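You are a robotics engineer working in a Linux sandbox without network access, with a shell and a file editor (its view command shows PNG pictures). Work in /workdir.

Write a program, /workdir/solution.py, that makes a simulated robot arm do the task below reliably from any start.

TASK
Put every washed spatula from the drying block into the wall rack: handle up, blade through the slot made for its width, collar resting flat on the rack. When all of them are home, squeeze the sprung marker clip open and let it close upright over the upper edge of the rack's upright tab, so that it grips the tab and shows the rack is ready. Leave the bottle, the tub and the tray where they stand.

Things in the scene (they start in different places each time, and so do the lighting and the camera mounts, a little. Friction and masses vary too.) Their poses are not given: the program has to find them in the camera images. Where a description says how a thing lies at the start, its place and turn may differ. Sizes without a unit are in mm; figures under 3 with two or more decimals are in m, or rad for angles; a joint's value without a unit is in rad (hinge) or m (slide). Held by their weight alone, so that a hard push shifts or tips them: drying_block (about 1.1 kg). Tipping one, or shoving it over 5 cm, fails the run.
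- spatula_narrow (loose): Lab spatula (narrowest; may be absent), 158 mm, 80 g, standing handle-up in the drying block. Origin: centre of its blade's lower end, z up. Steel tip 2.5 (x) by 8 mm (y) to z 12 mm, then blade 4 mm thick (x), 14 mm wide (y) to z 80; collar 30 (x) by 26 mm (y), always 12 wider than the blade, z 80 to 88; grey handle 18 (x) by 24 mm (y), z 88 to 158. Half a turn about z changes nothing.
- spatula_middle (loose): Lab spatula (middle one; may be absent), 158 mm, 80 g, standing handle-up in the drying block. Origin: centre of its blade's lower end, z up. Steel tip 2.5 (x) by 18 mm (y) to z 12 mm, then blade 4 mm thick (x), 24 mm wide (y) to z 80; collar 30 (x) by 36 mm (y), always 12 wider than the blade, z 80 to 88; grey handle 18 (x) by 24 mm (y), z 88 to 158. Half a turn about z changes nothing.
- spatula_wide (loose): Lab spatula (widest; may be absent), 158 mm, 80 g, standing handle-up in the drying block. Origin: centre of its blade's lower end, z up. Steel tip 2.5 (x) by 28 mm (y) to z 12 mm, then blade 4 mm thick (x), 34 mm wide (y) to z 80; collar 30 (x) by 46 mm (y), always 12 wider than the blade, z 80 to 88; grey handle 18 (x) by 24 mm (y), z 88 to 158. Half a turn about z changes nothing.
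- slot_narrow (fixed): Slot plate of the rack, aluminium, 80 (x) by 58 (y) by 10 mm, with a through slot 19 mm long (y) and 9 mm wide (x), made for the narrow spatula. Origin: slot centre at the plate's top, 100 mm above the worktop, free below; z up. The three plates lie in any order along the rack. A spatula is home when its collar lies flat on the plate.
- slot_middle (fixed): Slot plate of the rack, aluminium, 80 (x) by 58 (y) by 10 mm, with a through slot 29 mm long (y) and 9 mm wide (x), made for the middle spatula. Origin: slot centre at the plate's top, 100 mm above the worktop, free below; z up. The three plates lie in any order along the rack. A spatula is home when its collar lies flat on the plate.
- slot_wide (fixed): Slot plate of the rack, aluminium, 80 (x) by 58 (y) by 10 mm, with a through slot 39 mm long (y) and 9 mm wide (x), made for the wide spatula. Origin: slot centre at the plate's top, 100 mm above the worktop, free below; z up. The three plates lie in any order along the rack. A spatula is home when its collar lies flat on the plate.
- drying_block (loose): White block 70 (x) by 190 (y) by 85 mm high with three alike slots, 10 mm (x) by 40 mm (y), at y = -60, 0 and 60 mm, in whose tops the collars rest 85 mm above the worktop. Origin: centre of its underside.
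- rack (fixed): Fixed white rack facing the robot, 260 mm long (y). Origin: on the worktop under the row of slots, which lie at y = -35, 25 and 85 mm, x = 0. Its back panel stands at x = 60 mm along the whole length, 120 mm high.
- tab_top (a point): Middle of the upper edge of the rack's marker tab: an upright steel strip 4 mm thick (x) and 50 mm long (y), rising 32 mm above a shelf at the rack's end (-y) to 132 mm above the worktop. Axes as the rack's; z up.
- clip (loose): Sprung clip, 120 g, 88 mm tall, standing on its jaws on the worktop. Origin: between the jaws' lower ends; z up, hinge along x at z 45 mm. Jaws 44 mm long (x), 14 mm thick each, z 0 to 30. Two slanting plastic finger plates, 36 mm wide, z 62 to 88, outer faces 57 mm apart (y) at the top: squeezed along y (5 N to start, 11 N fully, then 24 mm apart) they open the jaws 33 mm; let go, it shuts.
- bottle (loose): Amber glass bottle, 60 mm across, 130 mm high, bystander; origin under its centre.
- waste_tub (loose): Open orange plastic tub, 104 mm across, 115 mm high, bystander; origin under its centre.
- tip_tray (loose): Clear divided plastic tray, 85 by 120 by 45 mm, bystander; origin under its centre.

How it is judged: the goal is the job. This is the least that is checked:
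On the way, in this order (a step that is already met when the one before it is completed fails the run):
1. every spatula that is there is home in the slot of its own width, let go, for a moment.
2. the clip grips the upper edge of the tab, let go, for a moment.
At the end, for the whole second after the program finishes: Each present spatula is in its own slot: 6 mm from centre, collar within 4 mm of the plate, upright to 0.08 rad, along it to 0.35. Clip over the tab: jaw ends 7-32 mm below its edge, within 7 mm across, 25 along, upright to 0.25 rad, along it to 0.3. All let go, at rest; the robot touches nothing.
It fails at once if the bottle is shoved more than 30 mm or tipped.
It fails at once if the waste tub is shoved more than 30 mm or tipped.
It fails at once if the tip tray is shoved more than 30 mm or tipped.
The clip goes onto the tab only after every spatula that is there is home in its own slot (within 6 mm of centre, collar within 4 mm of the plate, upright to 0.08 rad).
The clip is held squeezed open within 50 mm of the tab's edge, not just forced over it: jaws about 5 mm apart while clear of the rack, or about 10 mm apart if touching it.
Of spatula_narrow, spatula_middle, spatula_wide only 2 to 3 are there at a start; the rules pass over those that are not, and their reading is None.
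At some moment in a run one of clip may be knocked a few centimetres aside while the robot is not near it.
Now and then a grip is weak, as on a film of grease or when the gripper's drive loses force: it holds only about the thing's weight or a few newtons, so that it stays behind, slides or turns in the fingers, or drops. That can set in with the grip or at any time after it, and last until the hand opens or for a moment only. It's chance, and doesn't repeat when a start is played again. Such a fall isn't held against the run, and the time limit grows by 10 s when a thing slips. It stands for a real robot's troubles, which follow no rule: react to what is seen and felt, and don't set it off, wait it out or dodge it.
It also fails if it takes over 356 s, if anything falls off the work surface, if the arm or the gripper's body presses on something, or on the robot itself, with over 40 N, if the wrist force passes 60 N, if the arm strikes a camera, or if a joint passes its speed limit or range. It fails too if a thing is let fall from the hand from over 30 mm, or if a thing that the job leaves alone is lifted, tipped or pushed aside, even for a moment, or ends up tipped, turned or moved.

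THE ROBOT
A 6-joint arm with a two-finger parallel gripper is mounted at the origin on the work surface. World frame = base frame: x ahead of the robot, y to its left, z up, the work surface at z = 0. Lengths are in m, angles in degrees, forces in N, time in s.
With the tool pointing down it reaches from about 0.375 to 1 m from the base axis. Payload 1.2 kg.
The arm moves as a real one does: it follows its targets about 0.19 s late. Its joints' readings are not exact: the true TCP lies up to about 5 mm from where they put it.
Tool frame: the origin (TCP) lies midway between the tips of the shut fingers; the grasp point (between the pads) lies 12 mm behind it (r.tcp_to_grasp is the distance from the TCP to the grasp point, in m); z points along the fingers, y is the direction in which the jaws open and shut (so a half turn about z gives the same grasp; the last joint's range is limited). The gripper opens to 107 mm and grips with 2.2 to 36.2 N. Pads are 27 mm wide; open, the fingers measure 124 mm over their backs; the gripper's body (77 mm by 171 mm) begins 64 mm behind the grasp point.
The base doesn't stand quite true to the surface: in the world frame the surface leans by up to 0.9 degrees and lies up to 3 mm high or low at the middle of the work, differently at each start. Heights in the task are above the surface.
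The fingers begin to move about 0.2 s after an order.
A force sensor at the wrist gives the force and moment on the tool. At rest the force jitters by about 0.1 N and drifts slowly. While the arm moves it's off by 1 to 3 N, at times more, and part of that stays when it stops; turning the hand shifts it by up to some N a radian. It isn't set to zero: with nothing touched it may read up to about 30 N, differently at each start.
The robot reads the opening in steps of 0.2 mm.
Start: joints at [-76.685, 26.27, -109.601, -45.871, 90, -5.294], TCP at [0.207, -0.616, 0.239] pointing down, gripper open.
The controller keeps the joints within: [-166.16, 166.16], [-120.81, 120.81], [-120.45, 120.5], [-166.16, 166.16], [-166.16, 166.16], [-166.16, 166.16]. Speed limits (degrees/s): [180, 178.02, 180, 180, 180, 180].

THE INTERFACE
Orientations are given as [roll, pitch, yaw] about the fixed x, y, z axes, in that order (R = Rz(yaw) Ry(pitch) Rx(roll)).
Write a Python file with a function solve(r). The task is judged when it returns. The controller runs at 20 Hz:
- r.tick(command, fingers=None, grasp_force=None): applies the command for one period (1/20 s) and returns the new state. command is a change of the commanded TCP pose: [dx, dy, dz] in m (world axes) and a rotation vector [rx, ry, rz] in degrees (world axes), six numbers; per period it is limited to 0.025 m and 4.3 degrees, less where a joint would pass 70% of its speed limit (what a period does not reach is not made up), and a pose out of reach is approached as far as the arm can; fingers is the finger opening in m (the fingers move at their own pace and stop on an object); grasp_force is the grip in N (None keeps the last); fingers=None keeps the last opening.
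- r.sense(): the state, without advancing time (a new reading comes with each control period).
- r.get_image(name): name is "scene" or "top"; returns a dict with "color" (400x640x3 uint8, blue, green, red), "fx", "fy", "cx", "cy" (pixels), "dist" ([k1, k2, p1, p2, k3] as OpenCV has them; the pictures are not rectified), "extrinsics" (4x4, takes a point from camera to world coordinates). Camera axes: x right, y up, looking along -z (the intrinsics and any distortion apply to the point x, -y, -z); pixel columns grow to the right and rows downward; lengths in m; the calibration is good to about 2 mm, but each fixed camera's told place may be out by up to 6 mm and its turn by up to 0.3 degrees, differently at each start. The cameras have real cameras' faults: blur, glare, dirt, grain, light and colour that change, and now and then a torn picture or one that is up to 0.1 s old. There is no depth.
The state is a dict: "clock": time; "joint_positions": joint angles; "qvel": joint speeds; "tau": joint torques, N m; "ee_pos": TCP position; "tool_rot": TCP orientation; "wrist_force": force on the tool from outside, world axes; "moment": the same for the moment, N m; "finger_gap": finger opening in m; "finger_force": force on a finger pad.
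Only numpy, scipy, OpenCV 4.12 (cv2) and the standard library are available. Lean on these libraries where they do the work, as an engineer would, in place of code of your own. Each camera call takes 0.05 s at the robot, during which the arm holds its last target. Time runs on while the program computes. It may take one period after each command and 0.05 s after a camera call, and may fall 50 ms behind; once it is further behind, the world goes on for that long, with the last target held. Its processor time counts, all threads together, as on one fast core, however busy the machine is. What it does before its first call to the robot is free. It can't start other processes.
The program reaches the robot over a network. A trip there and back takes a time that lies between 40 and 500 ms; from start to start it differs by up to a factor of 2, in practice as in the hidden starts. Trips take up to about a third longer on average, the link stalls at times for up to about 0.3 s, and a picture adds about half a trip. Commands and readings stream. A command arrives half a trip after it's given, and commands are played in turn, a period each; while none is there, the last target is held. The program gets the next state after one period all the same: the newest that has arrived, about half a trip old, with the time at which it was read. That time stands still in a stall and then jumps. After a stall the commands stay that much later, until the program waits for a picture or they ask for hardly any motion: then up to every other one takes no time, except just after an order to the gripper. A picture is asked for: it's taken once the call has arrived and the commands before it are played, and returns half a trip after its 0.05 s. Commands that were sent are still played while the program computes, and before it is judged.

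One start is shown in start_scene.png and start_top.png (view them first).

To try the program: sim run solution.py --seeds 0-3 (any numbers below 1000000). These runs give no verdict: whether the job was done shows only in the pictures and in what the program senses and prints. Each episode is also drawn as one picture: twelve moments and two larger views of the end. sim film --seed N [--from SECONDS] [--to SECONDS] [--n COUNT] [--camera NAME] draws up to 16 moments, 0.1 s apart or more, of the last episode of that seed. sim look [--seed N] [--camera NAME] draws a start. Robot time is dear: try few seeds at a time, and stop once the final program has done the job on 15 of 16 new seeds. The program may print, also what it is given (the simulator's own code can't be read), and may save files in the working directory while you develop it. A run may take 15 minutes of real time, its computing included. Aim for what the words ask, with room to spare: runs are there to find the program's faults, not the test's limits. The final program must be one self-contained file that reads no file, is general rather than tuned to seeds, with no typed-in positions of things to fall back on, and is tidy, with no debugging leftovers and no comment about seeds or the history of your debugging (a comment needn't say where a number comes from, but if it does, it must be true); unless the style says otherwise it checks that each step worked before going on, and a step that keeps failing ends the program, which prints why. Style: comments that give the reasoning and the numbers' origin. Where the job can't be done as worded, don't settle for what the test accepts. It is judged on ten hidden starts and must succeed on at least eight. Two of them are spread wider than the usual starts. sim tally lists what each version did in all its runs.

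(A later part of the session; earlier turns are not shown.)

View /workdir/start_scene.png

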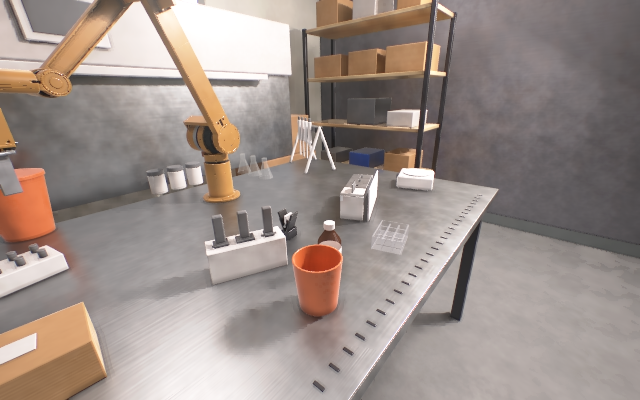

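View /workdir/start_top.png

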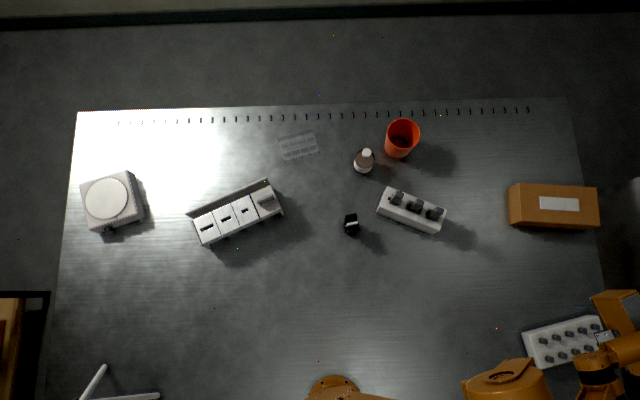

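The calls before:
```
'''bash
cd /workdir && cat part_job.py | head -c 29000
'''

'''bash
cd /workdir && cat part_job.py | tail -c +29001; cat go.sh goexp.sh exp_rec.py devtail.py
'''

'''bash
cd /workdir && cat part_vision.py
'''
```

```text
# --------------------------------------------------------------------------------------
# The job
# --------------------------------------------------------------------------------------

class Station:
    """Where a thing stands, in the coordinates of the arm's own readings."""

    def __init__(self, pose, rise=0.0):
        self.pose = np.array(pose, float)
        self.rise = rise            # how much higher than z = 0 the worktop is here

    @property
    def yaw(self):
        return self.pose[2]

    def at(self, x, y, z):
        return place(self.pose, [x, y, z], self.rise)

    def axis(self, index):
        return turn("z", self.yaw).as_matrix()[:, index]


class Hold:
    """How a spatula is held: by a point on its axis that lies on the hand's axis too."""

    def __init__(self, length, depth, sideways=False):
        self.length = length        # from that point to the blade's end
        self.depth = depth          # from that point to the TCP
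        self.sideways = sideways    # by the handle's broad faces instead of its narrow ones

    def tcp(self, tip, upward, rot):
        """The TCP that puts the blade's end at tip, with the spatula's axis along upward."""
        return tip + upward * self.length + rot.apply(UP) * self.depth


class Job:
    def __init__(self, robot):
        self.arm = Arm(robot)
        self.grasp_depth = robot.tcp_to_grasp
        self.outward = None         # the direction away from the robot at the present station
        self.camera_error = np.zeros(2)
        self.block_felt = False
        self.clip_tried = False
        # A spatula goes by the number of the block's slot it came from, its source.
        self.aims = {}              # source -> the rack slot it was last taken to
        self.homes = {}             # source -> the rack slot it stands in

    def say(self, text):
        print(f"{self.arm.clock:5.1f} s  {text}")

    # ---- getting about

    def arrive(self, pos, rot, outward, hanging=0.0):
        """Travels to pos above everything, with room for what hangs below the TCP."""
        arm, height = self.arm, CLEAR_Z + hanging
        if self.outward is not None:
            for point in corridor(arm.pos, arm.rot, height, self.outward):
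                arm.move(point, speed=0.2)
        knee, summit = corridor(pos, rot, height, outward)
        arm.travel(summit, rot, loaded=hanging > 0)
        self.outward = outward
        for point in (knee, pos):
            arm.move(point, speed=0.2)
        arm.resync()

    def straddle(self, goal, edge, what):
        """Lowers the open fingers to goal round a thing whose top the TCP passes at height
        edge: slowly until they are past it, then quickly."""
        arm = self.arm
        if arm.feel(np.append(goal[:2], edge - 0.005), 0.012, 2.0, arm.tare()) is not None:
            raise Trouble(f"the fingers came down on {what}")
        arm.move(goal, speed=0.1)

    def touch_down(self, expected, spread, what):
        """Feels for a top face that the TCP should meet at expected; returns how much higher it is."""
        met = self.arm.feel(expected - UP * spread, 0.008, 1.5, self.arm.tare())
        if met is None:
            raise Trouble(f"could not feel {what}")
        return met[2] - expected[2]

    def centre_on(self, station, thickness, lead=0.0):
        """Pinches a thing, moves the hand and the station to where it really is, and
        returns how far that was. Where the hand leans along its jaws, the outer finger
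        meets the thing's upper edge earlier than its tip would, by lead."""
        arm = self.arm
        error = arm.pinch(thickness) * [1, 1, 0]
        if error @ station.axis(0) > 0:
            error -= station.axis(0) * lead
        print('DBG pinch', round(thickness * 1e3), (local(np.array([0, 0, station.yaw]), error) * 1e3).round(1))
        station.pose[:2] += error[:2]
        arm.move(arm.pos + error, speed=0.03)
        return np.linalg.norm(error)

    def bears(self, zero):
        """Whether the grip bears a push of 4 N, five times a spatula's weight, on what the
        thing rests on. A sound grip gives about twice that within 1.5 mm."""
        arm = self.arm

        def firm():
            return (arm.reading("wrist_force", 2) - zero)[2] > 4.0

        arm.move(arm.pos - UP * 1.5 * MM, until=firm)
        arm.wait(arm.trip + 0.6, until=firm)
        return firm() and not arm.weakened

    def walls(self, direction, reach):
        """Feels both ways along direction; returns the play and its middle, or None."""
        arm = self.arm
        start, zero = arm.pos, arm.tare()
        ends = []
        for side in (1, -1):
            met = arm.feel(start + side * direction * reach, 0.007, 1.8, zero)
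            arm.move(start)
            if met is None:
                return None
            ends.append((met - start) @ direction)
        print('DBG walls', np.round(np.array(ends) * 1e3, 1))
        return ends[0] - ends[1], start + direction * np.mean(ends)

    # ---- finding things

    def survey(self):
        arm = self.arm
        start = arm.clock
        scene = arm.look("scene", 6)
        # A picture takes 0.05 s and one and a half trips.
        arm.trip = ((arm.clock - start) / 6 - 0.05) / 1.5
        # Glare can wipe out the rack, but the light keeps changing.
        for _ in range(5):
            self.top = arm.look("top", 10)
            rack, block = search_rack_and_block(self.top)
            self.rack_seen, orders, share = fit_rack(self.top, rack)
            print('DBG rack share', round(share, 2))
            if share > 0.2:
                break
        else:
            raise Failure("the rack cannot be made out")
        self.block_seen, self.shifts, fillings = fit_block(self.top, scene, block)
        # Every filling of the block with every order of the plates, by how badly it fits.
        self.guesses = {(f, o): fillings[f] + orders[o] for f in fillings for o in orders}
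        self.in_block = [kind is not None for kind in self.belief()[0]]
        self.free = outside(self.rack_seen, 50, 135) & outside(self.block_seen, 45, 105)
        self.clip_start = self.locate_clip(self.top)[1]
        # The hand leans less if that is needed to get at a thing close to the base.
        rack, block = Station(self.rack_seen), Station(self.block_seen)
        places = [(s.at(-0.02, y * MM, 0.1), s.yaw) for s, ys in ((block, BLOCK_SLOTS), (rack, (TAB_Y, *RACK_SLOTS)))
                  for y in ys]
        self.lean = LEAN - max(least_lean(lambda less: (pos, hand(yaw, LEAN - less))) for pos, yaw in places)
        self.corner = PAD_HALF_WIDTH * np.sin(self.lean)     # a pad's lowest corner, below the TCP
        arm.step()
        self.say("the block holds {}, the plates are {}".format(*self.belief()))
        print('DBG', round(arm.trip, 2), self.rack_seen.round(3), self.block_seen.round(3), np.degrees(self.lean), np.diff(sorted(self.guesses.values())[:2]))

    def belief(self):
        """The likeliest filling of the block and order of the plates."""
        return min(self.guesses, key=self.guesses.get)

    def doubt(self, source, slot, wrong):
        """Marks down the guesses for which wrong(slot's size - spatula's size) holds."""
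        for filling, order in self.guesses:
            if filling[source] is None or wrong(BLADES[order[slot]] - BLADES[filling[source]]):
                self.guesses[filling, order] += 1e4

    def block_parts(self, top):
        filling = [kind if there else None for kind, there in zip(self.belief()[0], self.in_block)]
        return block_model(self.block_seen, self.shifts, filling, top.eye)

    def locate_clip(self, top):
        found = find_clip(top, self.block_parts(top), self.free)
        if found is None:
            raise Failure("the clip is nowhere to be seen")
        return found

    def from_camera(self, pose, height, rise):
        """The station for a pose whose features the top camera saw at about this height
        above the worktop, given how high the worktop really is."""
        point = self.top.at_height(np.append(pose[:2], height), height + rise)
        return Station(np.append(point[:2] + self.camera_error, pose[2]), rise)

    def on_worktop(self, pose, height):
        """The same for a thing between block and rack, where the height has been felt."""
        a, b = self.block.pose[:2], self.rack.pose[:2]
        share = (pose[:2] - a) @ (b - a) / ((b - a) @ (b - a))
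        return self.from_camera(pose, height, self.block.rise + share * (self.rack.rise - self.block.rise))

    def measure_rack(self):
        """Camera and arm disagree by up to some 12 mm, and a slot leaves 2.5 mm. So the
        rack is felt: its height on the plates, its place by pinching the tab both ways."""
        arm = self.arm
        rack = Station(self.rack_seen)
        spot = rack.at(0.005, np.mean(RACK_SLOTS[:2]) * MM, PLATE_Z + self.corner)
        arm.fingers(0.0, SPATULA_GRIP, wait=False)
        # The worktop's lean and height and the arm's own error can add up to about 14 mm.
        self.arrive(spot + UP * 0.016, hand(rack.yaw, self.lean), rack.axis(0))
        rise = self.touch_down(spot, 0.016, "the rack's plates")
        rack = self.from_camera(self.rack_seen, PLATE_Z, rise)
        seen = rack.pose.copy()
        depth, above = 0.012, TAB_Z + 0.01
        arm.move(np.append(arm.pos[:2], above + rise))
        lean = least_lean(lambda a: (rack.at(0.02, TAB_Y * MM, above), hand(rack.yaw, a, ACROSS)))
        for thickness, rot, corner, lead in ((0.004, hand(rack.yaw, lean, ACROSS), 0.0, depth * np.tan(lean)),
                                             (0.050, hand(rack.yaw, self.lean), self.corner, 0.0)):
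            arm.fingers(thickness + 0.04, wait=False)
            arm.move(rack.at(0, TAB_Y * MM, above), rot)
            self.straddle(rack.at(0, TAB_Y * MM, TAB_Z - depth), TAB_Z + rise + corner, "the tab")
            for _ in range(3):
                self.centre_on(rack, thickness, lead)
                arm.settle()
                spare = arm.reading("finger_gap") - thickness - lead
                if spare < 1.5 * MM:        # both fingers lie on the tab
                    break
                arm.fingers(thickness + spare + 0.01)
            else:
                raise Trouble("the tab could not be measured")
            arm.fingers(thickness + 0.04)
            arm.move(rack.at(0, TAB_Y * MM, above))
        self.rack, self.camera_error = rack, rack.pose[:2] - seen[:2]
        self.block = self.from_camera(self.block_seen, BLOCK_Z, rise)
        self.say(f"the rack is {np.round(np.append(self.camera_error, rise) / MM, 1)} mm from where it was seen")

    def park(self):
        pos, rot = forward(np.radians(PARK))
        self.arrive(pos, rot, away(pos))

    def take_stock(self):
        """Looks which spatulas are home and which are in the block; returns the picture."""
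        self.park()
        top = self.arm.look("top", 5)
        filling, order = self.belief()
        expected = [kind if slot in self.aims.values() else None for slot, kind in enumerate(order)]
        in_rack = occupied(top, lambda f: rack_model(self.rack_seen, order, top.eye, f), expected)
        self.in_block = occupied(top, lambda f: block_model(self.block_seen, self.shifts, f, top.eye), filling)
        self.homes = {source: slot for source, slot in self.aims.items() if in_rack[slot] and not self.in_block[source]}
        print('DBG stock', in_rack, self.in_block)
        return top

    # ---- spatulas

    def take_from_block(self, source):
        """Takes a spatula by its handle's narrow faces, with the hand leaning outwards.

        The lean is what lets the folded arm reach far slots at carrying height. The jaws
        centre the spatula along the slot; across the slot it is found by a pinch first.
        """
        arm, block = self.arm, self.block
        y = (BLOCK_SLOTS[source] + self.shifts[source]) * MM
        foot = BLOCK_Z - BLADE_LENGTH
        top = foot + SPATULA_LENGTH
        spread = 0.005 if self.block_felt else 0.02     # how well the height is known
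        lean = least_lean(lambda a: (block.at(0.015, y, top + max(spread, 0.012)), hand(block.yaw, a, ACROSS)))
        arm.fingers(0.044 if self.block_felt else 0.0, SPATULA_GRIP, wait=False)
        self.arrive(block.at(0, y, top + spread), hand(block.yaw, lean, ACROSS), block.axis(0))
        if not self.block_felt:
            rise = block.rise + self.touch_down(block.at(0, y, top), spread, "a spatula's handle")
            self.block = block = self.from_camera(self.block_seen, BLOCK_Z, rise)
            self.block_felt = True
            arm.move(block.at(0, y, top + 0.004))
            arm.fingers(0.044)
        depth = 0.022
        self.straddle(block.at(0, y, top - depth), top + block.rise, "a handle")
        self.centre_on(block, 0.018, depth * np.tan(lean))
        # 50 mm leaves the fingers about equal room to this handle and to its neighbours.
        arm.fingers(0.050)
        hold, rot = Hold(STANDING_GRIP, self.grasp_depth), hand(block.yaw, self.lean)
        seat = hold.tcp(block.at(0, y, foot), UP, rot)
        edge = top + block.rise + self.corner
        arm.move(np.append(arm.pos[:2], edge + 0.005))
        arm.move(np.append(seat[:2], edge + 0.005), rot)
        self.straddle(seat, edge, "a handle")
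        for _ in range(4):
            zero = arm.tare()
            self.centre_on(block, 0.024)
            seat = arm.pos
            if abs(arm.grip(SPATULA_GRIP) - 0.024) < 2 * MM and self.bears(zero):
                arm.move(seat + UP * (BLADE_LENGTH + 0.01), speed=0.06, until=lambda: arm.weakened)
                arm.wait(arm.trip + 0.2, until=lambda: arm.weakened)
                if not arm.weakened:
                    self.in_block[source] = False
                    return hold
                # It is still in its slot or straight above it, so it can go back.
                arm.feel(seat, 0.014, 4.0, arm.tare(), give=True)
            self.say("the grip is weak; gripping anew")
            arm.fingers(0.040)
            arm.move(seat, speed=0.06)
        raise Trouble("no firm grip on the spatula")

    def put_in_rack(self, source, hold):
        """Puts the spatula in the hand into its slot, which is checked by its fit."""
        arm = self.arm
        for _ in range(3):
            filling, order = self.belief()
            slot = self.aims[source] = order.index(filling[source])
            upward = self.insert(slot, hold, BLADES[filling[source]] * MM)
            if upward is None:
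                self.say("it does not go into this slot")
                self.doubt(source, slot, lambda spare: spare >= 0)
                continue
            # Its own slot leaves a blade 5 mm of play, the next size 15 mm.
            arm.move(arm.pos + upward * 0.003)
            found = self.walls(self.rack.axis(1), 0.008)
            if found is None or found[0] > 0.010:
                self.say("it is loose in this slot")
                self.doubt(source, slot, lambda spare: spare <= 0)
                arm.move(arm.pos + upward * (BLADE_LENGTH + 0.01), speed=0.06)
                continue
            self.doubt(source, slot, lambda spare: spare != 0)
            arm.move(found[1] - upward * 0.003)
            arm.fingers(0.046)
            self.homes[source] = slot
            self.say(f"the {filling[source]} spatula is home")
            return
        raise Failure("the spatula in the hand fits no slot")

    def insert(self, slot, hold, width):
        """Lowers the blade through a slot until the collar rests. Returns the direction of
        the spatula's axis, which leans only if the slot is too far otherwise, or None.

        The spatula may have slid down in the fingers unnoticed, so the whole way from
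        where its end could be is felt. The jaws keep it centred one way; if the blade
        misses, it is tried further along the other way, then set straight on the tab.
        """
        arm, rack = self.arm, self.rack

        def pose(tilt, offset, z):
            frame = turn("z", rack.yaw) * turn("y", -tilt) * turn("z", hold.sideways * np.pi / 2)
            tip = rack.at(0, RACK_SLOTS[slot] * MM, PLATE_Z) + frame.apply([offset[0] * MM, offset[1] * MM, z])
            rot = frame * hand(0.0, self.lean)
            return hold.tcp(tip, frame.apply(UP), rot), rot

        # Steps of 4 mm cannot skip the 5 mm of play.
        near = [(0, 0), (-4, 0), (4, 0)]
        for offsets in (near, near + [(-8, 0), (8, 0), (0, 3), (0, -3)]):
            slide = SPATULA_LENGTH - hold.length + hold.depth      # the most that it can have slid
            start = slide + 0.002
            tilt = least_lean(lambda a: pose(a, (10, -10), start))
            upward = (turn("z", rack.yaw) * turn("y", -tilt)).apply(UP)
            self.arrive(*pose(tilt, (0, 0), start), rack.axis(0), SPATULA_LENGTH)
            stops = []
            for offset in offsets:
                level, _ = pose(tilt, offset, 0.0)
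                arm.move(level + upward * start, speed=0.05)
                zero = arm.tare()
                met = arm.feel(level - upward * (BLADE_LENGTH - 0.005), 0.014, 4.0, zero, give=True)
                if met is None:
                    met = arm.feel(arm.pos - upward * 0.04, 0.006, 4.0, zero, give=True)
                if met is None:
                    raise Failure("the spatula in the hand meets nothing")
                stop = (met - level) @ upward
                print('DBG stop', offset, round(stop * 1e3, 1), arm.weakened, np.degrees(tilt), ((arm.pos - met) * 1e3).round(1))
                # However far it has slid, only the collar can stop it this far down.
                if stop < slide - BLADE_LENGTH + 0.006:
                    return upward
                # Either the tip is on the plate, or the blade's shoulder with the tip in the slot.
                stops.append(stop)
                start = min(stops) + TIP_LENGTH + 0.003 if np.ptp(stops) < 0.006 else max(stops) + 0.003
                arm.move(level + upward * start, speed=0.05)
            hold.length += max(stops)
            if offsets is near:
                self.say("the blade misses the slot; setting it straight")
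                self.straighten(hold, width, -self.lean)
        return None

    def straighten(self, hold, width, twist):
        """Turns the spatula upright between the pads by pushing its end against the tab,
        first from one side, then from the other.

        twist is the angle from the hand's axis outwards to the spatula's, as far as known.
        """
        arm, rack = self.arm, self.rack
        half = width / 2 if hold.sideways else 0.002
        contact_z, above = (PLATE_Z + TAB_Z) / 2, TAB_Z + 0.012

        def pose(x, z, pitch, lean):
            rot = hand(rack.yaw, lean)
            return hold.tcp(rack.at(x, TAB_Y * MM, z), place([0, 0, rack.yaw], [-np.sin(pitch), 0, np.cos(pitch)]), rot), rot

        # More than 50 degrees from upright, its end would slide off the tab instead of turning.
        lean = np.clip(np.clip(self.lean, -twist - 0.87, -twist + 0.87), 0, np.pi / 4)
        pitch = lean + twist
        side = -1 if pitch >= 0 else 1
        for push in range(2):
            # A slanting spatula needs room above the back panel; an upright one only beside it.
            standoff = side * (0.016 + half if abs(pitch) > 0.1 else 0.048 - half)
            if push == 0:
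                self.arrive(*pose(standoff, above, pitch, lean), rack.axis(0), SPATULA_LENGTH)
            else:
                arm.move(*pose(standoff, above, pitch, lean))
            zero = arm.tare()

            def stuck():
                return np.linalg.norm(arm.reading("wrist_force", 2) - zero) > 12.0

            path = [pose(standoff, contact_z, pitch, lean)]
            for share in np.linspace(1, 0, int(abs(pitch) / 0.3) + 2):
                path.append(pose(side * (0.002 + half * np.cos(share * pitch)), contact_z, share * pitch,
                                 self.lean + share * (lean - self.lean)))
            for pos, rot in path:
                arm.move(pos, rot, speed=0.03, until=stuck)
            arm.settle()
            print('DBG push', side, np.degrees([pitch, lean]).round(), (arm.reading("wrist_force", 2) - zero).round(1), ((path[-1][0] - arm.pos) * 1e3).round(1))
            arm.move(arm.pos + side * 0.004 * rack.axis(0))
            arm.move(arm.pos + UP * (above - contact_z), hand(rack.yaw, self.lean))
            side, pitch, lean = -side, 0.0, self.lean

    # ---- fallen things

    def room(self, pos, rot):
        """How far the hand keeps from everything at this pose (20 mm is as good as more)."""
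        if inverse(pos, rot) is None or inverse(pos + UP * 0.04, rot) is None:
            return -np.inf
        wrist = pos - rot.apply(UP) * TOOL_LENGTH + away(pos) * LINKS[2] - UP * 0.06
        points = np.vstack([pos + rot.apply(HAND_OUTLINE), wrist])
        heights = points[:, 2] - self.rack.rise
        gaps = [0.02, heights.min()]
        for station, half, height in ((self.rack, (0.065, 0.135), 0.18),
                                      (self.block, (0.035, 0.095), 0.165 if any(self.in_block) else BLOCK_Z)):
            gaps.append(np.maximum((abs(local(station.pose, points)) - half).max(axis=1), heights - height).min())
        # The bystanders, 130 mm high at the most, stand further out than the clip did.
        gaps.append(max(np.maximum(self.clip_start[0] + 0.05 - points[:, 0], heights - 0.13).min(), 0.005))
        return min(gaps)

    def lying_grasp(self, station, point, lean, spin, depth):
        """The pose that grasps a lying thing at point from its upper end's side, as deep as
        the worktop allows; and that depth."""
        rot = hand(station.yaw + np.pi, lean, spin)
        lowest = station.rise + 0.003 + PAD_HALF_WIDTH * np.sin(lean)
        depth = min(depth, (point[2] - lowest) / np.cos(lean))
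        return point + rot.apply(UP) * depth, rot, depth

    def take_lying(self, station, pos, rot, thickness, force):
        """Grips a lying thing and lifts it a little; returns the finger gap."""
        arm = self.arm
        arm.fingers(thickness + 0.03, wait=False)
        # Low enough to save time, high enough for the hand's body to be above everything.
        start = corridor(pos, rot, pos[2] + 0.09, away(pos))[0]
        self.arrive(start, rot, away(pos))
        met = arm.feel(pos, 0.015, 2.0, arm.tare())
        if met is not None:
            if met[2] - pos[2] > 0.005:
                raise Trouble("the hand cannot get down to it")
            arm.move(arm.pos + UP * 0.002)
        self.centre_on(station, thickness)
        gap = arm.grip(force)
        if arm.weakened:
            arm.fingers(thickness + 0.03)
            raise Trouble("the grip is weak")
        arm.move(arm.pos + UP * 0.03, speed=0.05)
        return gap

    def take_fallen_spatula(self, source, top):
        """Picks a spatula up from the worktop and turns it upright in the hand."""
        kind = self.belief()[0][source]
        # The clip may have been knocked aside, which is a change in the picture too.
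        allowed = self.free & outside(self.clip_start, 45, 45) & outside(self.locate_clip(top)[1], 45, 45)
        found = find_dropped(top, self.top, kind, self.block_parts(top), allowed)
        if found is None:
            raise Failure(f"the {kind} spatula is nowhere to be seen")
        rest, pose = found
        station = self.on_worktop(pose, rest.height)
        options = []
        for lean, spin in np.radians([(30, 180), (15, 180), (0, 180), (45, 0), (60, 0)]):
            pos, rot, depth = self.lying_grasp(station, station.at(0, 0, rest.height), lean, spin, self.grasp_depth)
            options.append((self.room(pos, rot), pos, rot, depth, (np.pi / 2 + rest.dip - lean) * np.cos(spin)))
        room, pos, rot, depth, twist = max(options, key=lambda option: option[0])
        print('DBG rooms', np.round([o[0] for o in options], 3))
        if room <= 0:
            raise Failure(f"the {kind} spatula lies where the hand cannot get at it")
        self.say(f"picking up the {kind} spatula")
        gap = self.take_lying(station, pos, rot, 0.024, SPATULA_GRIP)
        print('DBG lying gap', gap)
        if not 0.016 < gap < 0.027:
            self.arm.move(self.arm.pos - UP * 0.028, speed=0.03)
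            self.arm.fingers(gap + 0.03)
            raise Trouble("that is not its handle")
        hold = Hold(LYING_GRIP, depth, sideways=gap < 0.021)
        self.straighten(hold, BLADES[kind] * MM, twist)
        return hold

    def stand_clip_up(self, rest, pose):
        """Grips the lying clip at a slant, so that the hand can lean as far the other way
        when it stands it up, where it stood at first or where it lies now."""
        arm = self.arm
        station = self.on_worktop(pose, rest.height)
        # Only what is level can be gripped: the jaws' ends, or else the finger plates.
        height, depth, thickness, force = (0.024, 0.004, 0.044, SPATULA_GRIP) if rest.sideways else (
            0.080, self.grasp_depth, 0.056, CLIP_GRIP)
        point = station.at(*(rest.rot.apply(UP * (height - rest.anchor)) + UP * rest.height))
        spots = [self.on_worktop(p, 0.05).at(0, 0, height) for p in (self.clip_start, pose)]
        options = []
        for lean, spin in np.radians(list(itertools.product((45, 30, 15, 0), (0, 180)))):
            pos, rot, reach = self.lying_grasp(station, point, lean, spin, depth)
            room = self.room(pos, rot)
            for spot, yaw in itertools.product(spots, np.radians(range(0, 360, 15))) if room > 0 else ():
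                upright = turn("z", yaw) * rest.rot.inv() * turn("z", -station.yaw) * rot
                seat = spot + upright.apply(UP) * reach
                options.append((min(room, self.room(seat, upright)), pos, rot, seat, upright))
        room, *poses = max(options, key=lambda option: option[0], default=[0])
        print('DBG clip room', room, rest.sideways)
        if room <= 0:
            raise Failure("the clip lies where the hand cannot stand it up")
        pos, rot, seat, upright = poses
        self.say("standing the clip up")
        gap = self.take_lying(station, pos, rot, thickness, force)
        print('DBG lying gap', gap, inverse(pos, rot).round(2), inverse(seat, upright).round(2))
        self.arrive(seat + UP * 0.025, upright, away(seat), CLIP_HEIGHT)
        self.set_clip_down(seat - UP * 0.01)
        arm.move(arm.pos + (UP - upright.apply(UP)) * 0.01)

    # ---- the clip

    def take_clip(self, clip):
        """Takes the clip by its finger plates and squeezes it fully open; returns the TCP
        at which it stood."""
        arm = self.arm
        arm.fingers(0.08, wait=False)
        self.arrive(clip.at(0, 0, PLATE_Z + 0.005), hand(clip.yaw), away(clip.at(0, 0, 0)))
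        self.straddle(clip.at(0, 0, CLIP_GRIP_HEIGHT), CLIP_HEIGHT + clip.rise - 0.003, "the clip")
        for _ in range(4):
            # A finger that comes first tips the clip, and the squeeze makes that worse.
            for _ in range(3):
                error = self.centre_on(clip, 0.056)
                arm.fingers(0.066)
                if error < 2 * MM:
                    break
            seat = arm.pos
            for gap in np.arange(0.064, 0.049, -0.0015):
                arm.fingers(gap, CLIP_GRIP, wait=False)
            arm.fingers(0.049)
            # The clip grows 4 mm taller as it opens, and its jaws must not drag.
            arm.move(seat + UP * 0.007)
            gap = arm.grip(CLIP_GRIP)
            print('DBG clip gap', gap, arm.reading('finger_force'))
            # Its plates lie flat on the pads at 24 mm; askew by 10 degrees, at 26 mm.
            if 0.022 < gap < 0.025 and not arm.weakened:
                return seat
            self.say("the clip is not held firm and square; gripping anew")
            self.set_clip_down(seat)
            arm.move(seat, speed=0.05)
        raise Trouble("no good grip on the clip")

    def set_clip_down(self, lowest):
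        self.arm.feel(lowest, 0.012, 1.5, self.arm.tare())
        self.release_clip()

    def release_clip(self):
        """Opens slowly, so that the spring does not make the clip jump."""
        for gap in np.arange(self.arm.reading("finger_gap"), 0.066, 0.002):
            self.arm.fingers(gap, wait=False)
        self.arm.fingers(0.072)

    def put_clip_on_tab(self, clip):
        arm, rack = self.arm, self.rack
        seat = self.take_clip(clip)
        # The jaws' ends hang this far below the TCP, and may slide 35 mm before the clip drops.
        drop, slide = CLIP_GRIP_HEIGHT + 0.004, 0.035

        def pose(lean, z):
            rot = hand(rack.yaw, lean, ACROSS)
            return rack.at(0, TAB_Y * MM, z) - rot.apply(UP) * drop, rot

        arm.move(seat + UP * 0.05, speed=0.06, until=lambda: arm.weakened)
        if not arm.weakened:
```

```text
           lean = least_lean(lambda a: pose(a, TAB_Z + slide + 0.01))
            self.arrive(*pose(lean, TAB_Z + slide), rack.axis(0), drop + slide)
        if not arm.weakened:
            # Down until the jaws stand on the shelf, which tells how low they really hang.
            zero = arm.tare()
            met = arm.feel(pose(lean, PLATE_Z + 0.006)[0], 0.014, 2.0, zero)
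            if met is None:
                met = arm.feel(pose(lean, PLATE_Z - 0.012)[0], 0.006, 2.0, zero)
            print('DBG clip met', None if met is None else (met - pose(lean, PLATE_Z)[0])[2] * 1e3, np.degrees(lean))
            if met is not None:
                # Then 8 mm up: the jaws' ends rise 4 mm more as they shut, which leaves
                # them 20 mm below the edge, in the middle of what is asked.
                arm.move(arm.pos + UP * 0.008)
                found = self.walls(rack.axis(0), 0.013)
                if found is not None and not arm.weakened:      # the tab is between the jaws
                    arm.move(found[1])
                    self.release_clip()
                    arm.move(arm.pos - arm.rot.apply(UP) * 0.045, speed=0.08)
                    return
        # It may have slid or turned; standing on the worktop sets it right again.
        if np.linalg.norm((arm.pos - seat)[:2]) > 0.005:
            self.arrive(seat + UP * (slide + 0.01), hand(clip.yaw), away(seat), drop + slide)
        self.set_clip_down(seat)
        raise Trouble("the clip did not stay true in the fingers")

    def clip_is_on(self, top):
        """Whether the picture shows the clip on the tab, square and in its middle."""
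        order = self.belief()[1]
        filling = [kind if slot in self.homes.values() else None for slot, kind in enumerate(order)]
        rack = rack_model(self.rack_seen, order, top.eye, filling)
        wanted = np.append(place(self.rack_seen, [0, TAB_Y * MM, 0])[:2], self.rack_seen[2] + np.pi / 2)

        def clip(pose):
            return moved(CLIP_RESTS[0].model(pose, top.eye), UP * (TAB_Z - 0.02))

        matcher = Matcher(top, clip(wanted))
        pose, cost = matcher.fit(lambda p: rack + clip(p), wanted, pose_steps(60))
        along, across = local(wanted, pose)
        print('DBG clip on', round(along * 1e3, 1), round(across * 1e3, 1), round(pose[2] - wanted[2], 3), round(cost / matcher.cost(rack), 2))
        return (cost < 0.85 * matcher.cost(rack) and abs(along) < 0.02 and abs(across) < 0.007
                and abs(pose[2] - wanted[2]) < 0.25)

    # ---- all together

    def missing(self):
        """The spatulas that are not home yet; the one for the far end of the rack comes
        first, so that none is carried over another."""
        filling, order = self.belief()
        return [filling.index(kind) for kind in order[::-1] if kind in filling and filling.index(kind) not in self.homes]

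    def finish(self, top):
        """Does what is left to do. top is the picture that shows the present state, if any."""
        while self.missing():
            # A fallen one comes first, while it is the only change on the worktop.
            source = min(self.missing(), key=lambda s: self.in_block[s])
            if self.in_block[source]:
                hold = self.take_from_block(source)
            else:
                hold = self.take_fallen_spatula(source, top or self.take_stock())
            self.put_in_rack(source, hold)
            top = None
        top = top or self.take_stock()
        if self.missing():
            raise Trouble("a spatula is not home after all")
        if self.clip_tried and self.clip_is_on(top):
            return
        rest, pose = self.locate_clip(top)
        if rest.dip is not None:
            self.stand_clip_up(rest, pose)
            rest, pose = self.locate_clip(self.take_stock())
            if rest.dip is not None:
                raise Trouble("the clip is still lying")
        pose[2] = nearest_half_turn(pose[2], np.arctan2(pose[1], pose[0]))
        self.clip_tried = True
        self.put_clip_on_tab(self.on_worktop(pose, 0.07))
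        top = self.take_stock()
        if self.missing() or not self.clip_is_on(top):
            raise Trouble("the last look shows the job unfinished")

    def run(self):
        arm = self.arm
        arm.fold_wrist()
        self.survey()
        self.measure_rack()
        top = None
        for _ in range(6):
            try:
                self.finish(top)
                self.say("done: the spatulas are home and the clip is on the tab")
                return
            except Trouble as trouble:
                if arm.held is not None:    # letting go in the air would only make it worse
                    raise
                self.say(f"{trouble}; looking again")
                arm.fingers(max(arm.reading("finger_gap"), 0.046))
                top = self.take_stock()
        raise Failure("too many steps have gone wrong")


def solve(r):
    try:
        Job(r).run()
    except (Trouble, Failure) as reason:
        print(f"Stopped: {reason}")
#!/bin/bash
# builds solution.py, runs it with logging
cd /workdir
cat part_head.py part_vision.py part_arm.py part_job.py > solution.py
cat solution.py devtail.py > devrun.py
sim run devrun.py --seeds $1 > out.txt 2>&1
python3 - <<'P'
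import re,os
t=open('out.txt').read()
for blk in re.split(r'(?m)^(?=seed \d+: )',t):
    m=re.match(r'seed (\d+):',blk); n=re.search(r'LOG (\S+)',blk)
    if m and n and os.path.exists(n[1]): os.replace(n[1],'data/run%s.pkl'%m[1])
P
cat out.txt >> all_out.txt; grep -v "LOG data" out.txt
#!/bin/bash
cd /workdir; cat part_head.py part_vision.py part_arm.py part_job.py $1 devtail.py > exprun.py
sim run exprun.py --seeds $2 > out.txt 2>&1
python3 - <<'P'
import re,os
t=open('out.txt').read()
for blk in re.split(r'(?m)^(?=seed \d+: )',t):
    m=re.match(r'seed (\d+):',blk); n=re.search(r'LOG (\S+)',blk)
    if m and n and os.path.exists(n[1]): os.replace(n[1],'data/exp%s.pkl'%m[1])
P
grep -v "LOG data" out.txt

_swing=Arm.swing; _step=Arm.step; _done=set()
def swing(self,start,goal,bow=0.0):
    if self.held is not None and self.held[1] not in _done and goal[0]-start[0]>.3:
        _done.add(self.held[1]); self.count=int(np.random.default_rng(int(abs(start[1])*1e5)).integers(8,22))
    _swing(self,start,goal,bow)
def step(self,pos=None,rot=None,**g):
    if getattr(self,'count',None) is not None:
        self.count-=1; clip=self.held and self.held[1]>20
        if self.count==0: g={'fingers':.066 if clip else .028}; print('STAGED DROP',self.clock)
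        if self.count==(-14 if clip else -8): g={'fingers':0.0}; self.count=None
    _step(self,pos,rot,**g)
Arm.swing=swing; Arm.step=step


_solve = solve
def solve(r):
    import pickle, time, sys
    np.set_printoptions(suppress=True, linewidth=200)
    log, ims = [], []
    class W:
        tcp_to_grasp = r.tcp_to_grasp
        def sense(s): return r.sense()
        def tick(s, c, **k):
            st = r.tick(c, **k); log.append(dict(st, cmd=c, grip=k)); return st
        def get_image(s, n):
            im = r.get_image(n); ims.append((log[-1]['clock'] if log else 0, n, im)); return im
    try:
        _solve(W())
    finally:
        name = 'data/r%d.pkl' % (time.time() * 1000)
        pickle.dump((log, ims), open(name, 'wb')); print('LOG', name)
```

```text
# --------------------------------------------------------------------------------------
# Vision: a coarse template search, then box models fitted to the pictures
# --------------------------------------------------------------------------------------

class View:
    """Several pictures from one camera, merged, with the camera's calibration."""

    def __init__(self, shots):
        first = shots[0]
        self.focal = np.array([first["fx"], first["fy"]])
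        self.centre = np.array([first["cx"], first["cy"]])
        self.dist = np.asarray(first["dist"], float)
        pose = np.asarray(first["extrinsics"], float)
        self.eye = pose[:3, 3]
        self.axes = pose[:3, :3] * [1, -1, -1]      # OpenCV's camera axes
        # The light changes from picture to picture, so the mean has less glare, weaker
        # shadows and less grain than any one of them; a torn picture is thinned out too.
        self.colour = np.mean([s["color"] for s in shots], axis=0, dtype=np.float32)
        self.grey = self.colour.mean(axis=2)
        # The tub and the arm are orange, and all that is looked for is grey.
        blue, _, red = cv2.split(self.colour)
        orange = (red > 1.6 * blue + 10).astype(np.uint8)
        self.orange = cv2.dilate(cv2.erode(orange, np.ones((5, 5))), np.ones((9, 9)))

    def project(self, points):
        """World points to pixels (cv2.projectPoints is too slow: it also makes Jacobians)."""
        q = (points - self.eye) @ self.axes
        x, y = q[..., 0] / q[..., 2], q[..., 1] / q[..., 2]
        k1, k2, p1, p2, k3 = self.dist
        rr = x * x + y * y
        gain = 1 + rr * (k1 + rr * (k2 + rr * k3))
        bent = [x * gain + 2 * p1 * x * y + p2 * (rr + 2 * x * x),
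                y * gain + 2 * p2 * x * y + p1 * (rr + 2 * y * y)]
        return np.stack(bent, axis=-1) * self.focal + self.centre

    def plan(self, height, image=None):
        """The level plane at this height on the grid PLAN; by default its log brightness."""
        image = np.log(self.grey + 10) if image is None else image
        uv = self.project(np.dstack([PLAN, np.full(PLAN.shape[:2], height)])).astype(np.float32)
        return cv2.remap(image, uv, None, cv2.INTER_LINEAR, borderMode=cv2.BORDER_REPLICATE)

    def at_height(self, point, height):
        """The point on the same line of sight that lies at this height."""
        ray = point - self.eye
        return self.eye + ray * (height - self.eye[2]) / ray[2]


def band_pass(image, fine, coarse):
    return cv2.GaussianBlur(image, (0, 0), fine) - cv2.GaussianBlur(image, (0, 0), coarse)


def search(plan, patches, yaws, blur, allowed=None, noise=0.02):
    """Best match of a flat pattern in a plan: returns (x, y, yaw) and its score.

    patches are (x, y, size x, size y, brightness) in mm, painted in turn. Dividing by the
    local contrast (where it is above noise) makes the match blind to glare and shade.
    """
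    detail = band_pass(plan, 0.8, blur)
    detail /= np.sqrt(cv2.GaussianBlur(detail ** 2, (0, 0), 10)) + noise
    cell = PLAN_STEP / MM
    half = int(max(np.hypot(abs(x) + w / 2, abs(y) + h / 2) for x, y, w, h, _ in patches) / cell) + blur
    u, v = np.mgrid[-half:half + 1, -half:half + 1] * cell
    detail = cv2.copyMakeBorder(detail, half, half, half, half, cv2.BORDER_CONSTANT)
    best = (None, -np.inf)
    for yaw in np.radians(yaws):
        along_x, along_y = u * np.cos(yaw) + v * np.sin(yaw), v * np.cos(yaw) - u * np.sin(yaw)
        pattern = np.zeros(u.shape, np.float32)
        for x, y, w, h, brightness in patches:
            cover = (np.clip((w / 2 - abs(along_x - x)) / cell + 0.5, 0, 1)
                     * np.clip((h / 2 - abs(along_y - y)) / cell + 0.5, 0, 1))
            pattern += (brightness - pattern) * cover
        pattern = band_pass(pattern, 1.0, blur)
        score = cv2.matchTemplate(detail, pattern / np.linalg.norm(pattern), cv2.TM_CCORR)
        if allowed is not None:
            score[~allowed] = -np.inf
        peak = np.unravel_index(score.argmax(), score.shape)
        if score[peak] > best[1]:
            best = (np.append(PLAN[peak], yaw), score[peak])
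    return best


DARK = ("shadow", "black", "grey")      # never brighter than the worktop
CORNERS = np.array(list(itertools.product((-0.5, 0.5), repeat=3)))
FACES = np.array([[0, 1, 3, 2], [4, 6, 7, 5], [0, 4, 5, 1], [2, 3, 7, 6], [0, 2, 6, 4], [1, 5, 7, 3]])


def box(material, x, y, z, size_x, size_y, size_z, roll=0.0):
    """A part of a model: its material's name and its corners. Centre and sizes in mm."""
    corners = CORNERS * [size_x, size_y, size_z]
    if roll:
        corners = turn("x", roll).apply(corners)
    return material, (corners + [x, y, z]) * MM


def place(pose, points, rise=0.0):
    """Points of a thing that stands at pose = (x, y, yaw), in the world."""
    c, s = np.cos(pose[2]), np.sin(pose[2])
    return np.asarray(points) @ np.array([[c, s, 0], [-s, c, 0], [0, 0, 1]]) + [pose[0], pose[1], rise]


def local(pose, points):
    """World (x, y) in the frame of a thing that stands at pose = (x, y, yaw)."""
    c, s = np.cos(pose[2]), np.sin(pose[2])
    return (points[..., :2] - pose[:2]) @ np.array([[c, -s], [s, c]])


def placed(pose, parts):
    return [(material, place(pose, corners)) for material, corners in parts]


def moved(parts, offset):
    return [(material, corners + offset) for material, corners in parts]


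def with_shadow(parts, slant):
    """The parts after their shadows, which fall slant (x, y) aside for each unit of height."""
    return [("shadow", corners + np.outer(corners[:, 2], [*slant, -1])) for _, corners in parts] + parts


class Matcher:
    """Compares box models with the part of a picture round one thing.

    The brightness of every face is left free (it is solved for linearly) and only the
    high-passed pictures are compared, so that it is the edges that count, not the light.
    """

    def __init__(self, view, parts):
        self.view = view
        uv = view.project(np.vstack([corners for _, corners in parts]))
        low = np.maximum(uv.min(axis=0) - 7, 0).astype(int)
        high = np.minimum(uv.max(axis=0) + 8, view.grey.shape[::-1]).astype(int)
        window = np.s_[low[1]:high[1], low[0]:high[0]]
        self.low = low
        self.shape = view.grey[window].shape
        detail = self.high_pass(view.grey[window])
        self.seen = 1.0 - view.orange[window].ravel()
        self.detail = detail.ravel() / np.sqrt(np.average(detail.ravel() ** 2, weights=self.seen + 1e-6))

    @staticmethod
    def high_pass(image):
        return band_pass(image, 0.6, 2.0)

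    def render(self, parts):
        """One cover map for each material and face; later parts hide earlier ones."""
        layers = {}
        for material, corners in parts:
            uv = self.view.project(corners) - self.low
            low = np.maximum(uv.min(axis=0) - 2, 0).astype(int)
            high = np.minimum(uv.max(axis=0) + 3, self.shape[::-1]).astype(int)
            if (high <= low).any():
                continue
            window = np.s_[low[1]:high[1], low[0]:high[0]]
            quads = uv[FACES]
            sides = np.roll(quads, -1, axis=1) - quads
            area = sides[:, 0, 0] * sides[:, 1, 1] - sides[:, 0, 1] * sides[:, 1, 0]
            facing = np.flatnonzero(area < -1e-6)
            quads, sides = quads[facing, :, :, None, None], sides[facing, :, :, None, None]
            sides = sides / np.linalg.norm(sides, axis=2, keepdims=True)
            cols, rows = np.arange(low[0], high[0]), np.arange(low[1], high[1])[:, None]
            inside = sides[:, :, 1] * (cols - quads[:, :, 0]) - sides[:, :, 0] * (rows - quads[:, :, 1])
            ramp = np.clip(inside / EDGE_BLUR + 0.5, 0, 1)
            # Opposite sides are summed, not multiplied, so that thin faces keep their area.
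            cover = np.maximum(ramp[:, :2] + ramp[:, 2:] - 1, 0).prod(axis=1)
            clear = np.maximum(1 - cover.sum(axis=0), 0)
            for layer in layers.values():
                layer[window] *= clear
            for face, face_cover in zip(facing, cover):
                key = (material, 0 if material == "shadow" else face)
                layers.setdefault(key, np.zeros(self.shape, np.float32))[window] += face_cover
        return layers

    def residual(self, parts):
        layers = self.render(parts)
        target = self.detail * self.seen
        basis = np.reshape([self.high_pass(layer) for layer in layers.values()], (-1, target.size)) * self.seen
        dark = np.array([material in DARK for material, _ in layers], bool)
        # Shades are relative to the worktop. A dark face that comes out brighter is left out.
        while True:
            shades = np.linalg.solve(basis @ basis.T + 1e-2 * np.eye(len(basis)), basis @ target)
            keep = ~dark | (shades <= 0)
            if keep.all():
                return shades @ basis - target
            basis, dark = basis[keep], dark[keep]

    def cost(self, parts):
        return np.sum(np.sqrt(1 + self.residual(parts) ** 2 / 0.25) - 1) * 0.25

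    def fit(self, model, start, steps, rounds=8):
        """Fits model(parameters); steps are changes that move the picture by about 1 mm."""
        start, steps = np.asarray(start, float), np.asarray(steps, float)
        # Shifted by 10 steps, so that the solver's relative difference step and its first
        # trust region (the size of its start) are both a sensible number of mm.
        # A faint pull towards the start keeps parameters in place that the picture leaves free.
        def misfit(u):
            return np.append(self.residual(model(start + (u - 10) * steps)), 0.2 * (u - 10))

        result = least_squares(misfit, np.full(len(start), 10.0), diff_step=0.03, loss="soft_l1",
                               f_scale=0.5, max_nfev=rounds, ftol=1e-4, xtol=1e-3)
        return start + (result.x - 10) * steps, result.cost


def standing_spatulas(spatulas, seat, eye_y):
    """Collars and handles of spatulas given as (y, kind), resting at height seat (mm)."""
    there = sorted(((y, kind) for y, kind in spatulas if kind), key=lambda s: -abs(s[0] - eye_y / MM))
    return ([box("collar", 0, y, seat + 4, 30, BLADES[kind] + 12, 8) for y, kind in there]
            + [box("handle", 0, y, seat + 43, 18, 24, 70) for y, _ in there])


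def rack_model(pose, order, eye, filling=()):
    """The rack with its plates in this order. The shelf, the end walls and the panel's
    thickness, which the task does not give, were read off the pictures."""
    parts = [box("panel", 60, 0, 60, 8, 260, 120), box("wall", 0, 119, 50, 80, 6, 100),
             box("end", 0, -129, 45, 80, 6, 90), box("gap", 0, -10, 99, 80, 250, 0),
             box("shelf", 0, -100, 95, 80, 64, 10)]
    for y, kind in zip(RACK_SLOTS, order):
        parts += [box(f"plate {y}", 0, y, 100, 80, 58, 0), box(f"slot {y}", 0, y, 100, 9, BLADES[kind] + 5, 0)]
    parts += standing_spatulas(zip(RACK_SLOTS, filling), 100, local(pose, eye)[1])
    return placed(pose, parts + [box("tab", 0, TAB_Y, 116, 4, 50, 32)])


def block_model(pose, shifts, filling, eye):
    """The block; filling names the spatula in each slot, shifts say how far off centre."""
    parts = [box("block", 0, 0, 42.5, 70, 190, 85)] + [box("slot", 0, y, 85, 10, 40, 0) for y in BLOCK_SLOTS]
    return placed(pose, parts + standing_spatulas(zip(BLOCK_SLOTS + shifts, filling), 85, local(pose, eye)[1]))


def spatula_parts(kind):
    width = BLADES[kind]
    return [box("steel", 0, 0, 6, 2.5, width - 6, 12), box("steel", 0, 0, 46, 4, width, 68),
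            box("collar", 0, 0, 84, 30, width + 12, 8), box("grey", 0, 0, 123, 18, 24, 70)]


# The levers and the white stop between them were read off the pictures.
CLIP_PARTS = [box("black", 0, 0, 15, 44, 28, 30), box("stop", 0, 0, 64, 36, 8, 32),
              *(box("black", 0, side * 17.5, 59, 36, 4, 60, roll=-side * 0.33) for side in (-1, 1))]


class Rest:
    """One way in which a loose thing can rest on the worktop.

    Lying, its upper end points along the x of its pose, sloping down by dip; sideways, its
    own x lies level instead of its y. The pose's origin is under the point anchor up its axis.
    """

    def __init__(self, parts, anchor, dip=None, sideways=False):
        self.anchor, self.dip, self.sideways = anchor, dip, sideways
        self.rot = Rotation.identity() if dip is None else turn("y", np.pi / 2 + dip) * turn("z", sideways * np.pi / 2)
        parts = [(material, self.rot.apply(corners - UP * anchor)) for material, corners in parts]
        self.height = -min(corners[:, 2].min() for _, corners in parts)
        self.parts = moved(parts, UP * self.height)

    def model(self, pose, eye):
        """Its parts at a pose, the farthest from the eye first."""
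        return sorted(placed(pose, self.parts), key=lambda part: -np.linalg.norm(part[1].mean(axis=0) - eye))


def spatula_rests(kind):
    """Flat or on edge, on its collar's rim and its handle's end, 70 mm apart."""
    return [Rest(spatula_parts(kind), LYING_GRIP, (15 - 9) / 70),
            Rest(spatula_parts(kind), LYING_GRIP, (BLADES[kind] / 2 + 6 - 12) / 70, sideways=True)]


# Standing; on the jaws' ends and the plates' edges; on one jaw's heel and one plate's top.
CLIP_RESTS = [Rest(CLIP_PARTS, 0.045), Rest(CLIP_PARTS, 0.045, (22 - 18) / 58),
              Rest(CLIP_PARTS, 0.045, (14 - 28.5) / 88, sideways=True)]


def pose_steps(size):
    """Changes of (x, y, yaw) that move the ends of a thing of this size by 1 mm."""
    return [MM, MM, 2 / size]


def outside(pose, half_x, half_y):
    """The cells of PLAN outside a rectangle (mm) round a pose."""
    return (abs(local(pose, PLAN)) > np.array([half_x, half_y]) * MM).any(axis=-1)


def search_rack_and_block(top):
    """Rough poses of both. Each is white with three dark marks 60 mm apart, so in glare
    one can pass for the other: the pair that matches best together is taken."""
    rack_pattern = ([(50, 0, 20, 260, -0.3)] + [(0, y, 80, 58, 0.3) for y in (RACK_SLOTS[0] - 60, *RACK_SLOTS)]
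                    + [(0, y, 9, 29, -0.7) for y in RACK_SLOTS] + [(0, y - 30, 80, 2, -0.6) for y in RACK_SLOTS])
    block_pattern = [(0, 0, 70, 190, 0.6)] + [(0, y, 26, 36, -0.3) for y in BLOCK_SLOTS]

    def rack_in(allowed):
        # It faces the robot, so its yaw is within a quarter turn of straight ahead.
        return search(top.plan(PLATE_Z), rack_pattern, np.arange(-90, 90, 3), 4, allowed)

    def block_in(allowed):
        return search(top.plan(BLOCK_Z), block_pattern, np.arange(-90, 90, 4), 8, allowed)

    rack, block = rack_in(None), block_in(None)
    pairs = [(rack, block_in(outside(rack[0], 90, 200))), (rack_in(outside(block[0], 90, 200)), block)]
    (rack, _), (block, _) = max(pairs, key=lambda pair: pair[0][1] + pair[1][1])
    return rack, block


def fit_rack(top, rough):
    """The rack's pose, the cost of each order of the plates, and the share of the
    picture that the model explains."""
    order = ("middle",) * 3
    # Where glare hides a slot, the search can be out by a whole plate.
    starts = [np.append(place(rough, [0, y * MM, 0])[:2], rough[2]) for y in (-60, 0, 60)]
    matcher = Matcher(top, [part for start in starts for part in rack_model(start, order, top.eye)])
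    fits = [matcher.fit(lambda p: rack_model(p, order, top.eye), start, pose_steps(260)) for start in starts]
    pose, _ = min(fits, key=lambda fit: fit[1])
    matcher = Matcher(top, rack_model(pose, order, top.eye))
    for _ in range(2):
        pose, _ = matcher.fit(lambda p: rack_model(p, order, top.eye), pose, pose_steps(260))
        costs = {o: matcher.cost(rack_model(pose, o, top.eye)) for o in itertools.permutations(BLADES)}
        order = min(costs, key=costs.get)
    return pose, costs, 1 - costs[order] / matcher.cost([])


def fit_block(top, scene, rough):
    """The block's pose, the spatulas' shifts along their slots, the cost of each filling."""
    # Its x is to point away from the robot; half a turn changes nothing.
    pose = np.append(rough[:2], nearest_half_turn(rough[2], np.arctan2(rough[1], rough[0])))
    fillings = list(itertools.permutations([*BLADES, None], 3))

    def model(view, pose, shifts, filling, offset=np.zeros(3)):
        return moved(block_model(pose, shifts, filling, view.eye), offset)

    shifts, filling = np.zeros(3), ("middle",) * 3
    matcher = Matcher(top, model(top, pose, shifts, ["wide"] * 3))
    for _ in range(3):
        found, _ = matcher.fit(lambda p: model(top, p[:3], p[3:], filling), np.append(pose, shifts),
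                               pose_steps(190) + [1, 1, 1], rounds=5)
        pose, shifts = found[:3], found[3:]
        costs = {f: matcher.cost(model(top, pose, shifts, f)) for f in fillings}
        filling = min(costs, key=costs.get)

    # The scene camera has a second look at the collars. The two cameras may disagree by
    # some 15 mm, so the block is first slid across that camera's picture until it fits.
    matcher = Matcher(scene, model(scene, pose, shifts, ["wide"] * 3))
    slides = itertools.product(np.arange(-16, 17, 4) * MM, repeat=2)
    offset = min((scene.axes[:, :2] @ s for s in slides),
                 key=lambda o: matcher.cost(model(scene, pose, shifts, filling, o)))
    offset, _ = matcher.fit(lambda o: model(scene, pose, shifts, filling, o), offset, [MM] * 3)
    for f in fillings:
        costs[f] += matcher.cost(model(scene, pose, shifts, f, offset))
    return pose, shifts, costs


def occupied(top, model, kinds):
    """Which of the spatulas named by kinds do stand in the slots of model(filling)."""
    matcher = Matcher(top, model(kinds))
    fillings = itertools.product(*[(kind, None) if kind else (None,) for kind in kinds])
    return [kind is not None for kind in min(fillings, key=lambda filling: matcher.cost(model(filling)))]


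def find_light(top, parts):
    """Which way shadows fall, from those of a thing whose parts are known."""
    matcher = Matcher(top, with_shadow(parts[:1], (1.5, 1.5)) + with_shadow(parts[:1], (-1.5, -1.5)))
    slant = np.zeros(2)
    for step, count in ((0.2, 8), (0.05, 3)):
        around = itertools.product(np.arange(-count, count + 1) * step, repeat=2)
        slant = min((slant + change for change in around), key=lambda s: matcher.cost(with_shadow(parts, s)))
    return slant


def best_rest(top, rests, starts, size, slant):
    """The rest and pose that explain the picture best, and the share of it they explain.

    The shadow of a lying thing shows more than the thing itself, so it is modelled too.
    """
    def model(rest, pose):
        return with_shadow(rest.model(pose, top.eye), slant)

    matcher = Matcher(top, [part for start in starts for part in rests[-1].model(start, top.eye)])
    fits = []
    for rest in rests:
        for start in sorted(starts, key=lambda pose: matcher.cost(model(rest, pose)))[:6]:
            pose, cost = matcher.fit(lambda p: model(rest, p), start, pose_steps(size), rounds=12)
            fits.append((cost, rest, pose))
    cost, rest, pose = min(fits, key=lambda fit: fit[0])
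    return rest, pose, 1 - cost / matcher.cost([])


def find_clip(top, block_parts, allowed):
    """How and where the clip rests on the worktop, or None."""
    allowed = allowed & (top.plan(0.05, cv2.dilate(top.orange, np.ones((9, 9)))) == 0)
    # From above it is black with a white bar. In sample pictures a standing clip scored
    # over 27 with a share over 0.6, a lying one under 24 with a share under 0.45.
    pose, score = search(top.plan(0.07), [(0, 0, 42, 54, -1), (0, 0, 36, 9, 0.5)], np.arange(-90, 90, 10), 8, allowed)
    rest, pose, share = best_rest(top, CLIP_RESTS[:1], [pose], 60, (0, 0))
    print('DBG clip', pose.round(3), score, share)
    if score > 25 and share > 0.5:
        return rest, pose
    # Lying, it covers some 20 square cm with less than half the worktop's brightness.
    plan = top.plan(0.03, top.grey)
    black = cv2.blur(plan, (5, 5)) < 0.5 * cv2.medianBlur(plan.astype(np.uint8), 71)
    black &= allowed & ~outside(pose, 70, 70)
    if black.sum() * PLAN_STEP ** 2 < 8e-4:
        return None
    starts = [np.append(PLAN[black].mean(axis=0) + np.array(offset) * MM, np.radians(yaw))
              for offset in itertools.product(range(-16, 17, 8), repeat=2) for yaw in range(0, 360, 20)]
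    rest, pose, share = best_rest(top, CLIP_RESTS, starts, 80, find_light(top, block_parts))
    print('DBG lying clip', black.sum() * 4, share)
    return (rest, pose) if share > 0.15 else None


def find_dropped(top, before, kind, block_parts, allowed):
    """How and where a spatula lies that was not there in the picture before, or None."""
    # A long strip of new edges; which end is which, only the model can tell.
    change = abs(band_pass(top.plan(0.01) - before.plan(0.01), 1, 5))
    change[~allowed] = np.median(change)
    pose, _ = search(change, [(0, 0, 160, 36, 1)], np.arange(-90, 90, 4), 20, allowed, noise=1.0)
    slant = find_light(top, block_parts)
    pose[:2] -= 0.01 * slant        # the strip includes the shadow
    ahead = LYING_GRIP - SPATULA_LENGTH / 2
    starts = [np.append(place(pose + [0, 0, turned], [ahead + x * MM, y * MM, 0])[:2], pose[2] + turned)
              for x in range(-24, 25, 6) for y in range(-16, 17, 4) for turned in (0, np.pi)]
    rest, pose, share = best_rest(top, spatula_rests(kind), starts, 160, slant)
    print('DBG dropped', pose.round(3), rest.sideways, share, slant)
    return (rest, pose) if share > 0.1 else None
```

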